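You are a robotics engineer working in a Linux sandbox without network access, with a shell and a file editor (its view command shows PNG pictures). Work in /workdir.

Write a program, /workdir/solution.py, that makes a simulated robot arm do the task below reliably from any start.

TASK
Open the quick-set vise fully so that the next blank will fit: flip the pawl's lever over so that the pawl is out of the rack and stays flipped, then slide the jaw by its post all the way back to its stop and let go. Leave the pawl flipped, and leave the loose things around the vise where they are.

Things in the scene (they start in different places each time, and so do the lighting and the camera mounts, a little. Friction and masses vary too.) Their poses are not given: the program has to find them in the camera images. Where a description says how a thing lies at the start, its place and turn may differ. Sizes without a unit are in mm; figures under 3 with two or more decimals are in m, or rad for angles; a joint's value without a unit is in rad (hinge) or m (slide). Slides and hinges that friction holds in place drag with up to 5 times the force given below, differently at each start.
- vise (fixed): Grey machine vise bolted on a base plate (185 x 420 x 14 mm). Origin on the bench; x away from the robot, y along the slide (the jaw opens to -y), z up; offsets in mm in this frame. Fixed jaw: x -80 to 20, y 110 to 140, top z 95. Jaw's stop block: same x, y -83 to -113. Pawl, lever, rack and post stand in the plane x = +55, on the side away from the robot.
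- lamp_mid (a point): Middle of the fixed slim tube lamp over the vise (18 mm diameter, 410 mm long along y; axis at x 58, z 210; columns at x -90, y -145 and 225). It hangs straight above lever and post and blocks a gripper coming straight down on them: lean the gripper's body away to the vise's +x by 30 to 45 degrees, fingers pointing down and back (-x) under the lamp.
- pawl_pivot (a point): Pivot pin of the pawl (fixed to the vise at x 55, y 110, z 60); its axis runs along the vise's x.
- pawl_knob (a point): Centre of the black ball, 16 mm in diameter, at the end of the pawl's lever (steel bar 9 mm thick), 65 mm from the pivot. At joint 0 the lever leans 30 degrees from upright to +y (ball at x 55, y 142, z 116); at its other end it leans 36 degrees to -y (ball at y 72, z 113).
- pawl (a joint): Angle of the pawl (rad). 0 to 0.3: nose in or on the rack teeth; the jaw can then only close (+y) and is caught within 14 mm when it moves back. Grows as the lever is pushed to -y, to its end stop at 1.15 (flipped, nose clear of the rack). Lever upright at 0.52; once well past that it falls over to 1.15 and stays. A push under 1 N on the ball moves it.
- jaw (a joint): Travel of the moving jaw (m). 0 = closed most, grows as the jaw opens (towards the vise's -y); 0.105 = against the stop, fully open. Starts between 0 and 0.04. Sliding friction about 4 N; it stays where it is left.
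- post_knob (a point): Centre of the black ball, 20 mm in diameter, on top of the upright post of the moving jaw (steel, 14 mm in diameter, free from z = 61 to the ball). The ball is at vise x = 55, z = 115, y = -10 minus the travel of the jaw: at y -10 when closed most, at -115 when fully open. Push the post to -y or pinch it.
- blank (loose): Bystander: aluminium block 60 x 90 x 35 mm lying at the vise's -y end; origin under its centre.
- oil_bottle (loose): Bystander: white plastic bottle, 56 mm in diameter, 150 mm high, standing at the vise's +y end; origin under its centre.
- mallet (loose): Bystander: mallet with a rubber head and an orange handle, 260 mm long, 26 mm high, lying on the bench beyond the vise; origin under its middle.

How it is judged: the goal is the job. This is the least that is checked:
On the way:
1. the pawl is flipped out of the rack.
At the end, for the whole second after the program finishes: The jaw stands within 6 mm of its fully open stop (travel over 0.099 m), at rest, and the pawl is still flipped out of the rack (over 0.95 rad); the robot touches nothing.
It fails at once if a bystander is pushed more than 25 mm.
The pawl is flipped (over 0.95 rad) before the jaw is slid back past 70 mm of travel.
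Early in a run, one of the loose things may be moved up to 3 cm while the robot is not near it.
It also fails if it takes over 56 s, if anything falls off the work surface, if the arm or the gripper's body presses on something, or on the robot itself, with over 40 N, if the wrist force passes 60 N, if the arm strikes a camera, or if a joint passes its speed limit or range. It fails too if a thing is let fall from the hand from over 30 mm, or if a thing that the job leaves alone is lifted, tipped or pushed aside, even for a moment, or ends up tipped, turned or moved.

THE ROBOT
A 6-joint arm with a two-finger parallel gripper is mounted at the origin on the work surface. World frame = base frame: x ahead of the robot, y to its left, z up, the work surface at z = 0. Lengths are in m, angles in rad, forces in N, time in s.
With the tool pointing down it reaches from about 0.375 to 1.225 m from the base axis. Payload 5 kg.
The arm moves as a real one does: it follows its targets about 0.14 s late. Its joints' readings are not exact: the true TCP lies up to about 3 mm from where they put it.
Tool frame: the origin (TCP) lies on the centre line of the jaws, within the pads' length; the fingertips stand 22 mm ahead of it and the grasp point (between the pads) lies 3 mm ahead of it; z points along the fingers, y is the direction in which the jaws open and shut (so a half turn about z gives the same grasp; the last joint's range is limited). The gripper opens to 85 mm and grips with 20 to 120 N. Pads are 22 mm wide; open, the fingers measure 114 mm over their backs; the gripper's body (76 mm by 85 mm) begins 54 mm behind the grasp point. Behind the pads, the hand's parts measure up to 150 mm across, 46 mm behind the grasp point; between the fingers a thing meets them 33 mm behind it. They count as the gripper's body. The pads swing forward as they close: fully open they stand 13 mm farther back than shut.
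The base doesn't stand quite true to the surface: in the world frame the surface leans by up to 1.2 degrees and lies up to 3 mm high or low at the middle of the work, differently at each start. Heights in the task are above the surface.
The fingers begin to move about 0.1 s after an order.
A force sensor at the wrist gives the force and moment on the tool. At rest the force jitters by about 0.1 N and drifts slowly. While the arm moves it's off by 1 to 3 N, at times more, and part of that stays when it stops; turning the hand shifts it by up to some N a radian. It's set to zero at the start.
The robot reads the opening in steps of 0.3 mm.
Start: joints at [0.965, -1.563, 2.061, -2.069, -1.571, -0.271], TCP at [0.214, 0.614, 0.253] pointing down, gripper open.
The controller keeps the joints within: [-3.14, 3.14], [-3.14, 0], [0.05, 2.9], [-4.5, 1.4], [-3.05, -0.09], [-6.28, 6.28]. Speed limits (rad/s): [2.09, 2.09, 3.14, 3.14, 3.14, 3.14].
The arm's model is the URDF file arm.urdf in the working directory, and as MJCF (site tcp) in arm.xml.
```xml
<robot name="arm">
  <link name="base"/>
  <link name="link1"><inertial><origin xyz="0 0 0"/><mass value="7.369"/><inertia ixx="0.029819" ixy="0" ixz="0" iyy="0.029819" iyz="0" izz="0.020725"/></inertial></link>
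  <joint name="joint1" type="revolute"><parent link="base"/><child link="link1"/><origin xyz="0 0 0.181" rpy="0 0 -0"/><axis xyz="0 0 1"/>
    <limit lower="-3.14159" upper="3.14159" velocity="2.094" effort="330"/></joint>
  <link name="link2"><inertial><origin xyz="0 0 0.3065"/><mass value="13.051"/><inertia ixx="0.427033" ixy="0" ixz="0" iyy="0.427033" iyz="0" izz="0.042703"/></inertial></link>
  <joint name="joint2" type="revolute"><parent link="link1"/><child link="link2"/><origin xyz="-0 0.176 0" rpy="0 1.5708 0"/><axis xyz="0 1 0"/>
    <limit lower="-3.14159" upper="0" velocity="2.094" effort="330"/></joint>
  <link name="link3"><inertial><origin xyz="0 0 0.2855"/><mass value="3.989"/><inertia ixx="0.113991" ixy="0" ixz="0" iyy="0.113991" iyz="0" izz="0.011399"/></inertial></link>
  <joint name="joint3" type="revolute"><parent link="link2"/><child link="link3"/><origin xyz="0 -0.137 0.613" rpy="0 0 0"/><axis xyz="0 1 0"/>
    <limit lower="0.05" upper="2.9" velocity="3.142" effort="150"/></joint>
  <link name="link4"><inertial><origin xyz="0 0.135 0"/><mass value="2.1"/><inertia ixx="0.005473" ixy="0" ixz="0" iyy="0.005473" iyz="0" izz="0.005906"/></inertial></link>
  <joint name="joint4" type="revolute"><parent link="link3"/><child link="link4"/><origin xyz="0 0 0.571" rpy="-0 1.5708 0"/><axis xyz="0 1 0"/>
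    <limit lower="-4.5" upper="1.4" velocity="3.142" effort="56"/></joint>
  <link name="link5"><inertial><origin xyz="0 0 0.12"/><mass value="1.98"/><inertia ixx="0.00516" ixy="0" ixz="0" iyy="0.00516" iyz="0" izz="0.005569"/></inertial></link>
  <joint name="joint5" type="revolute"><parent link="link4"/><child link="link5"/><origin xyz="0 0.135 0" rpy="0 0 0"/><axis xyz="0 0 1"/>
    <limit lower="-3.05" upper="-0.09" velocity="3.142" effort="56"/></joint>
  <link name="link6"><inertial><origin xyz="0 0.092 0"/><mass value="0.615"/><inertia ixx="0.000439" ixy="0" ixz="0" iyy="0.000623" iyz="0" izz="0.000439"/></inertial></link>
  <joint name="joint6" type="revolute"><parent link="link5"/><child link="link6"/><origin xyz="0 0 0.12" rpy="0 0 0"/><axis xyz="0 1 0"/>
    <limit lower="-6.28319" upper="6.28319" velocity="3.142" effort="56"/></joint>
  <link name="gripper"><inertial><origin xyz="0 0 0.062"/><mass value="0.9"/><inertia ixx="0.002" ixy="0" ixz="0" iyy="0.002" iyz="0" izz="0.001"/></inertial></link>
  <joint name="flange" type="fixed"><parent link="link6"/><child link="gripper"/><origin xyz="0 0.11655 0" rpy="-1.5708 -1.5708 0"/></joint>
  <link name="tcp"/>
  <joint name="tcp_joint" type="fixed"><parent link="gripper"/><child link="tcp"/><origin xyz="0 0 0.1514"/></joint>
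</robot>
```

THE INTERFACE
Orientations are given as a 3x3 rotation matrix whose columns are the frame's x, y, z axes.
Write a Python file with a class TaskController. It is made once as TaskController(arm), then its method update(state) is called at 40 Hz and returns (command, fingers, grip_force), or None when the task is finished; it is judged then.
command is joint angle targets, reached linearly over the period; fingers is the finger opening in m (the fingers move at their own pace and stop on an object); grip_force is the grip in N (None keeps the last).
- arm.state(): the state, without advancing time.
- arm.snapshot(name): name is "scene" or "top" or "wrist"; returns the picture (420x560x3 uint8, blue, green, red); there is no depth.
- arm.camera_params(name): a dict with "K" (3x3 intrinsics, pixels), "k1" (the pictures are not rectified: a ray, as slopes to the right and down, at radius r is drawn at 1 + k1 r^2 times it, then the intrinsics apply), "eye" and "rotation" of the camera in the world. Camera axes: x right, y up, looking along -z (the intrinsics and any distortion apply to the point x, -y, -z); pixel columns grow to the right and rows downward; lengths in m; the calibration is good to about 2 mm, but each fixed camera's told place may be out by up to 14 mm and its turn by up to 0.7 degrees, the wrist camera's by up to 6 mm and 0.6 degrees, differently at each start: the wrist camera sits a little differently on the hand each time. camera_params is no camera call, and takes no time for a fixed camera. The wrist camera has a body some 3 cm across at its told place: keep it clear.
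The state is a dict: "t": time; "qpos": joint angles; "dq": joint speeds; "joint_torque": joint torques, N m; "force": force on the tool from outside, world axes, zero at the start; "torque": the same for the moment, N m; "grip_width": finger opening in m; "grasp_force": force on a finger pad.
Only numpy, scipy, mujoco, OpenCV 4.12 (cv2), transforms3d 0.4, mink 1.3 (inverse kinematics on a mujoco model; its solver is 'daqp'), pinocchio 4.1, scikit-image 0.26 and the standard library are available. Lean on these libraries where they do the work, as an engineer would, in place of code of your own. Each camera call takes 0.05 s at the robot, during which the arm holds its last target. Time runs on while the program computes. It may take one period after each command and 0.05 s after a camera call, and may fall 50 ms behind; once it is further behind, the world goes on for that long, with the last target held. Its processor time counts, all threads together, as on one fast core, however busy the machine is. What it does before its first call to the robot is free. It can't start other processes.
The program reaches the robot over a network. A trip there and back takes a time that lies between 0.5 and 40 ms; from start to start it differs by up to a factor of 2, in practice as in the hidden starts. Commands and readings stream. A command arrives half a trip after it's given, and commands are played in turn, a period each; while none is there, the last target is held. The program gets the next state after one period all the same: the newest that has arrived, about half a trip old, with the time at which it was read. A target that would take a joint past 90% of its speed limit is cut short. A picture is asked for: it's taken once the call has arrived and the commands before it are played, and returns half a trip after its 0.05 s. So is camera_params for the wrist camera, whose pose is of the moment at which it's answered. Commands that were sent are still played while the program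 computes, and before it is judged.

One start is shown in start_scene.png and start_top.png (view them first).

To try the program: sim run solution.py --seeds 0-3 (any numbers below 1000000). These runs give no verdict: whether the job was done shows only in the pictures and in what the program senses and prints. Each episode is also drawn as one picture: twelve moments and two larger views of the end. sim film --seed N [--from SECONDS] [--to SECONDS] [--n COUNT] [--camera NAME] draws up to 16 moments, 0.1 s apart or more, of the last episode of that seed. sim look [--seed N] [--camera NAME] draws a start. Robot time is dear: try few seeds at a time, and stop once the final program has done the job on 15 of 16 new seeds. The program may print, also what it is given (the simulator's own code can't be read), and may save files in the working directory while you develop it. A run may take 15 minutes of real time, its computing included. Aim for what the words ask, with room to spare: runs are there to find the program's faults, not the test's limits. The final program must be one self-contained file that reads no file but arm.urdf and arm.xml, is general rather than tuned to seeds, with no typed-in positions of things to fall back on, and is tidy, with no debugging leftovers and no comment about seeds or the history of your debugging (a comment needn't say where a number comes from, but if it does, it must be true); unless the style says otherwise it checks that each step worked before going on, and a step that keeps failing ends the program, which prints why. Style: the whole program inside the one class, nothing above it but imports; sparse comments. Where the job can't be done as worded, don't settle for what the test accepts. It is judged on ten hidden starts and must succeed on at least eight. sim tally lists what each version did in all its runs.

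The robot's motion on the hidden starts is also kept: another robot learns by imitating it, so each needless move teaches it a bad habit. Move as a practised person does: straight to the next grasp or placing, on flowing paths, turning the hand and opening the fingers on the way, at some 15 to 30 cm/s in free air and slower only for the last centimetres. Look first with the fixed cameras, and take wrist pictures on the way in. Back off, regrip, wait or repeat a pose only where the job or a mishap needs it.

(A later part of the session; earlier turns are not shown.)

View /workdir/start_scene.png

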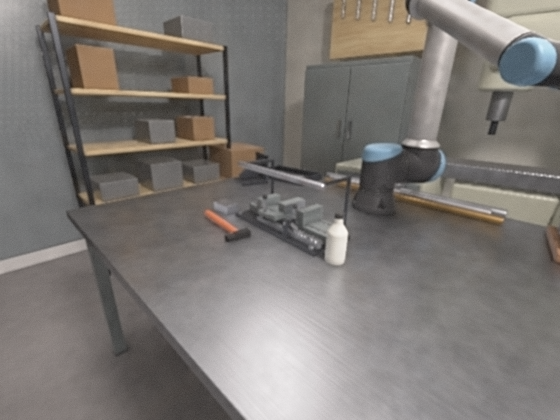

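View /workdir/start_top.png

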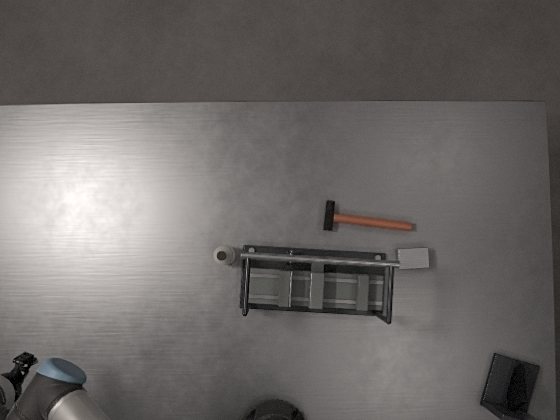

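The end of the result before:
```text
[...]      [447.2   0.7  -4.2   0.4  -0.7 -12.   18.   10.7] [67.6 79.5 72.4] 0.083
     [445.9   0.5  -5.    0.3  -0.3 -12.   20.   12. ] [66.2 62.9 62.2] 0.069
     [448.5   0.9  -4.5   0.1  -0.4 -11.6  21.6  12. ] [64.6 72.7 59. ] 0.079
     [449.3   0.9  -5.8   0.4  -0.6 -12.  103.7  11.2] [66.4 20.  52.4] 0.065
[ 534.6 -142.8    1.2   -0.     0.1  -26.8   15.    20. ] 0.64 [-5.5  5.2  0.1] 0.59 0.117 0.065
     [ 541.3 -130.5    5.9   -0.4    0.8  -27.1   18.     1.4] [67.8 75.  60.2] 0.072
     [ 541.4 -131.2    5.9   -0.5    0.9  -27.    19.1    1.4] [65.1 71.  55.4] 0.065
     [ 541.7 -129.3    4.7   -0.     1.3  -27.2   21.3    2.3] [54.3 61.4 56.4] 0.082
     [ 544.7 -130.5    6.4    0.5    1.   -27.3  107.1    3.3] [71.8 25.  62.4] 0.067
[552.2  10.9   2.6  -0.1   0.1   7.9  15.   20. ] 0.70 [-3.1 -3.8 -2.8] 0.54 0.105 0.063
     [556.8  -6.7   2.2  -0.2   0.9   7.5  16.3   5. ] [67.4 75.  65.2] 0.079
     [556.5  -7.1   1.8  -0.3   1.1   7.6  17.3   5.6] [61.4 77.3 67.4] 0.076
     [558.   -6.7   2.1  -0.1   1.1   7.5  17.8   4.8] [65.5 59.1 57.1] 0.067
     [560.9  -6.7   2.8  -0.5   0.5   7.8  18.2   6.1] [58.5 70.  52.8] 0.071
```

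View /tmp/a.png

View /tmp/b.png

View /tmp/c.png

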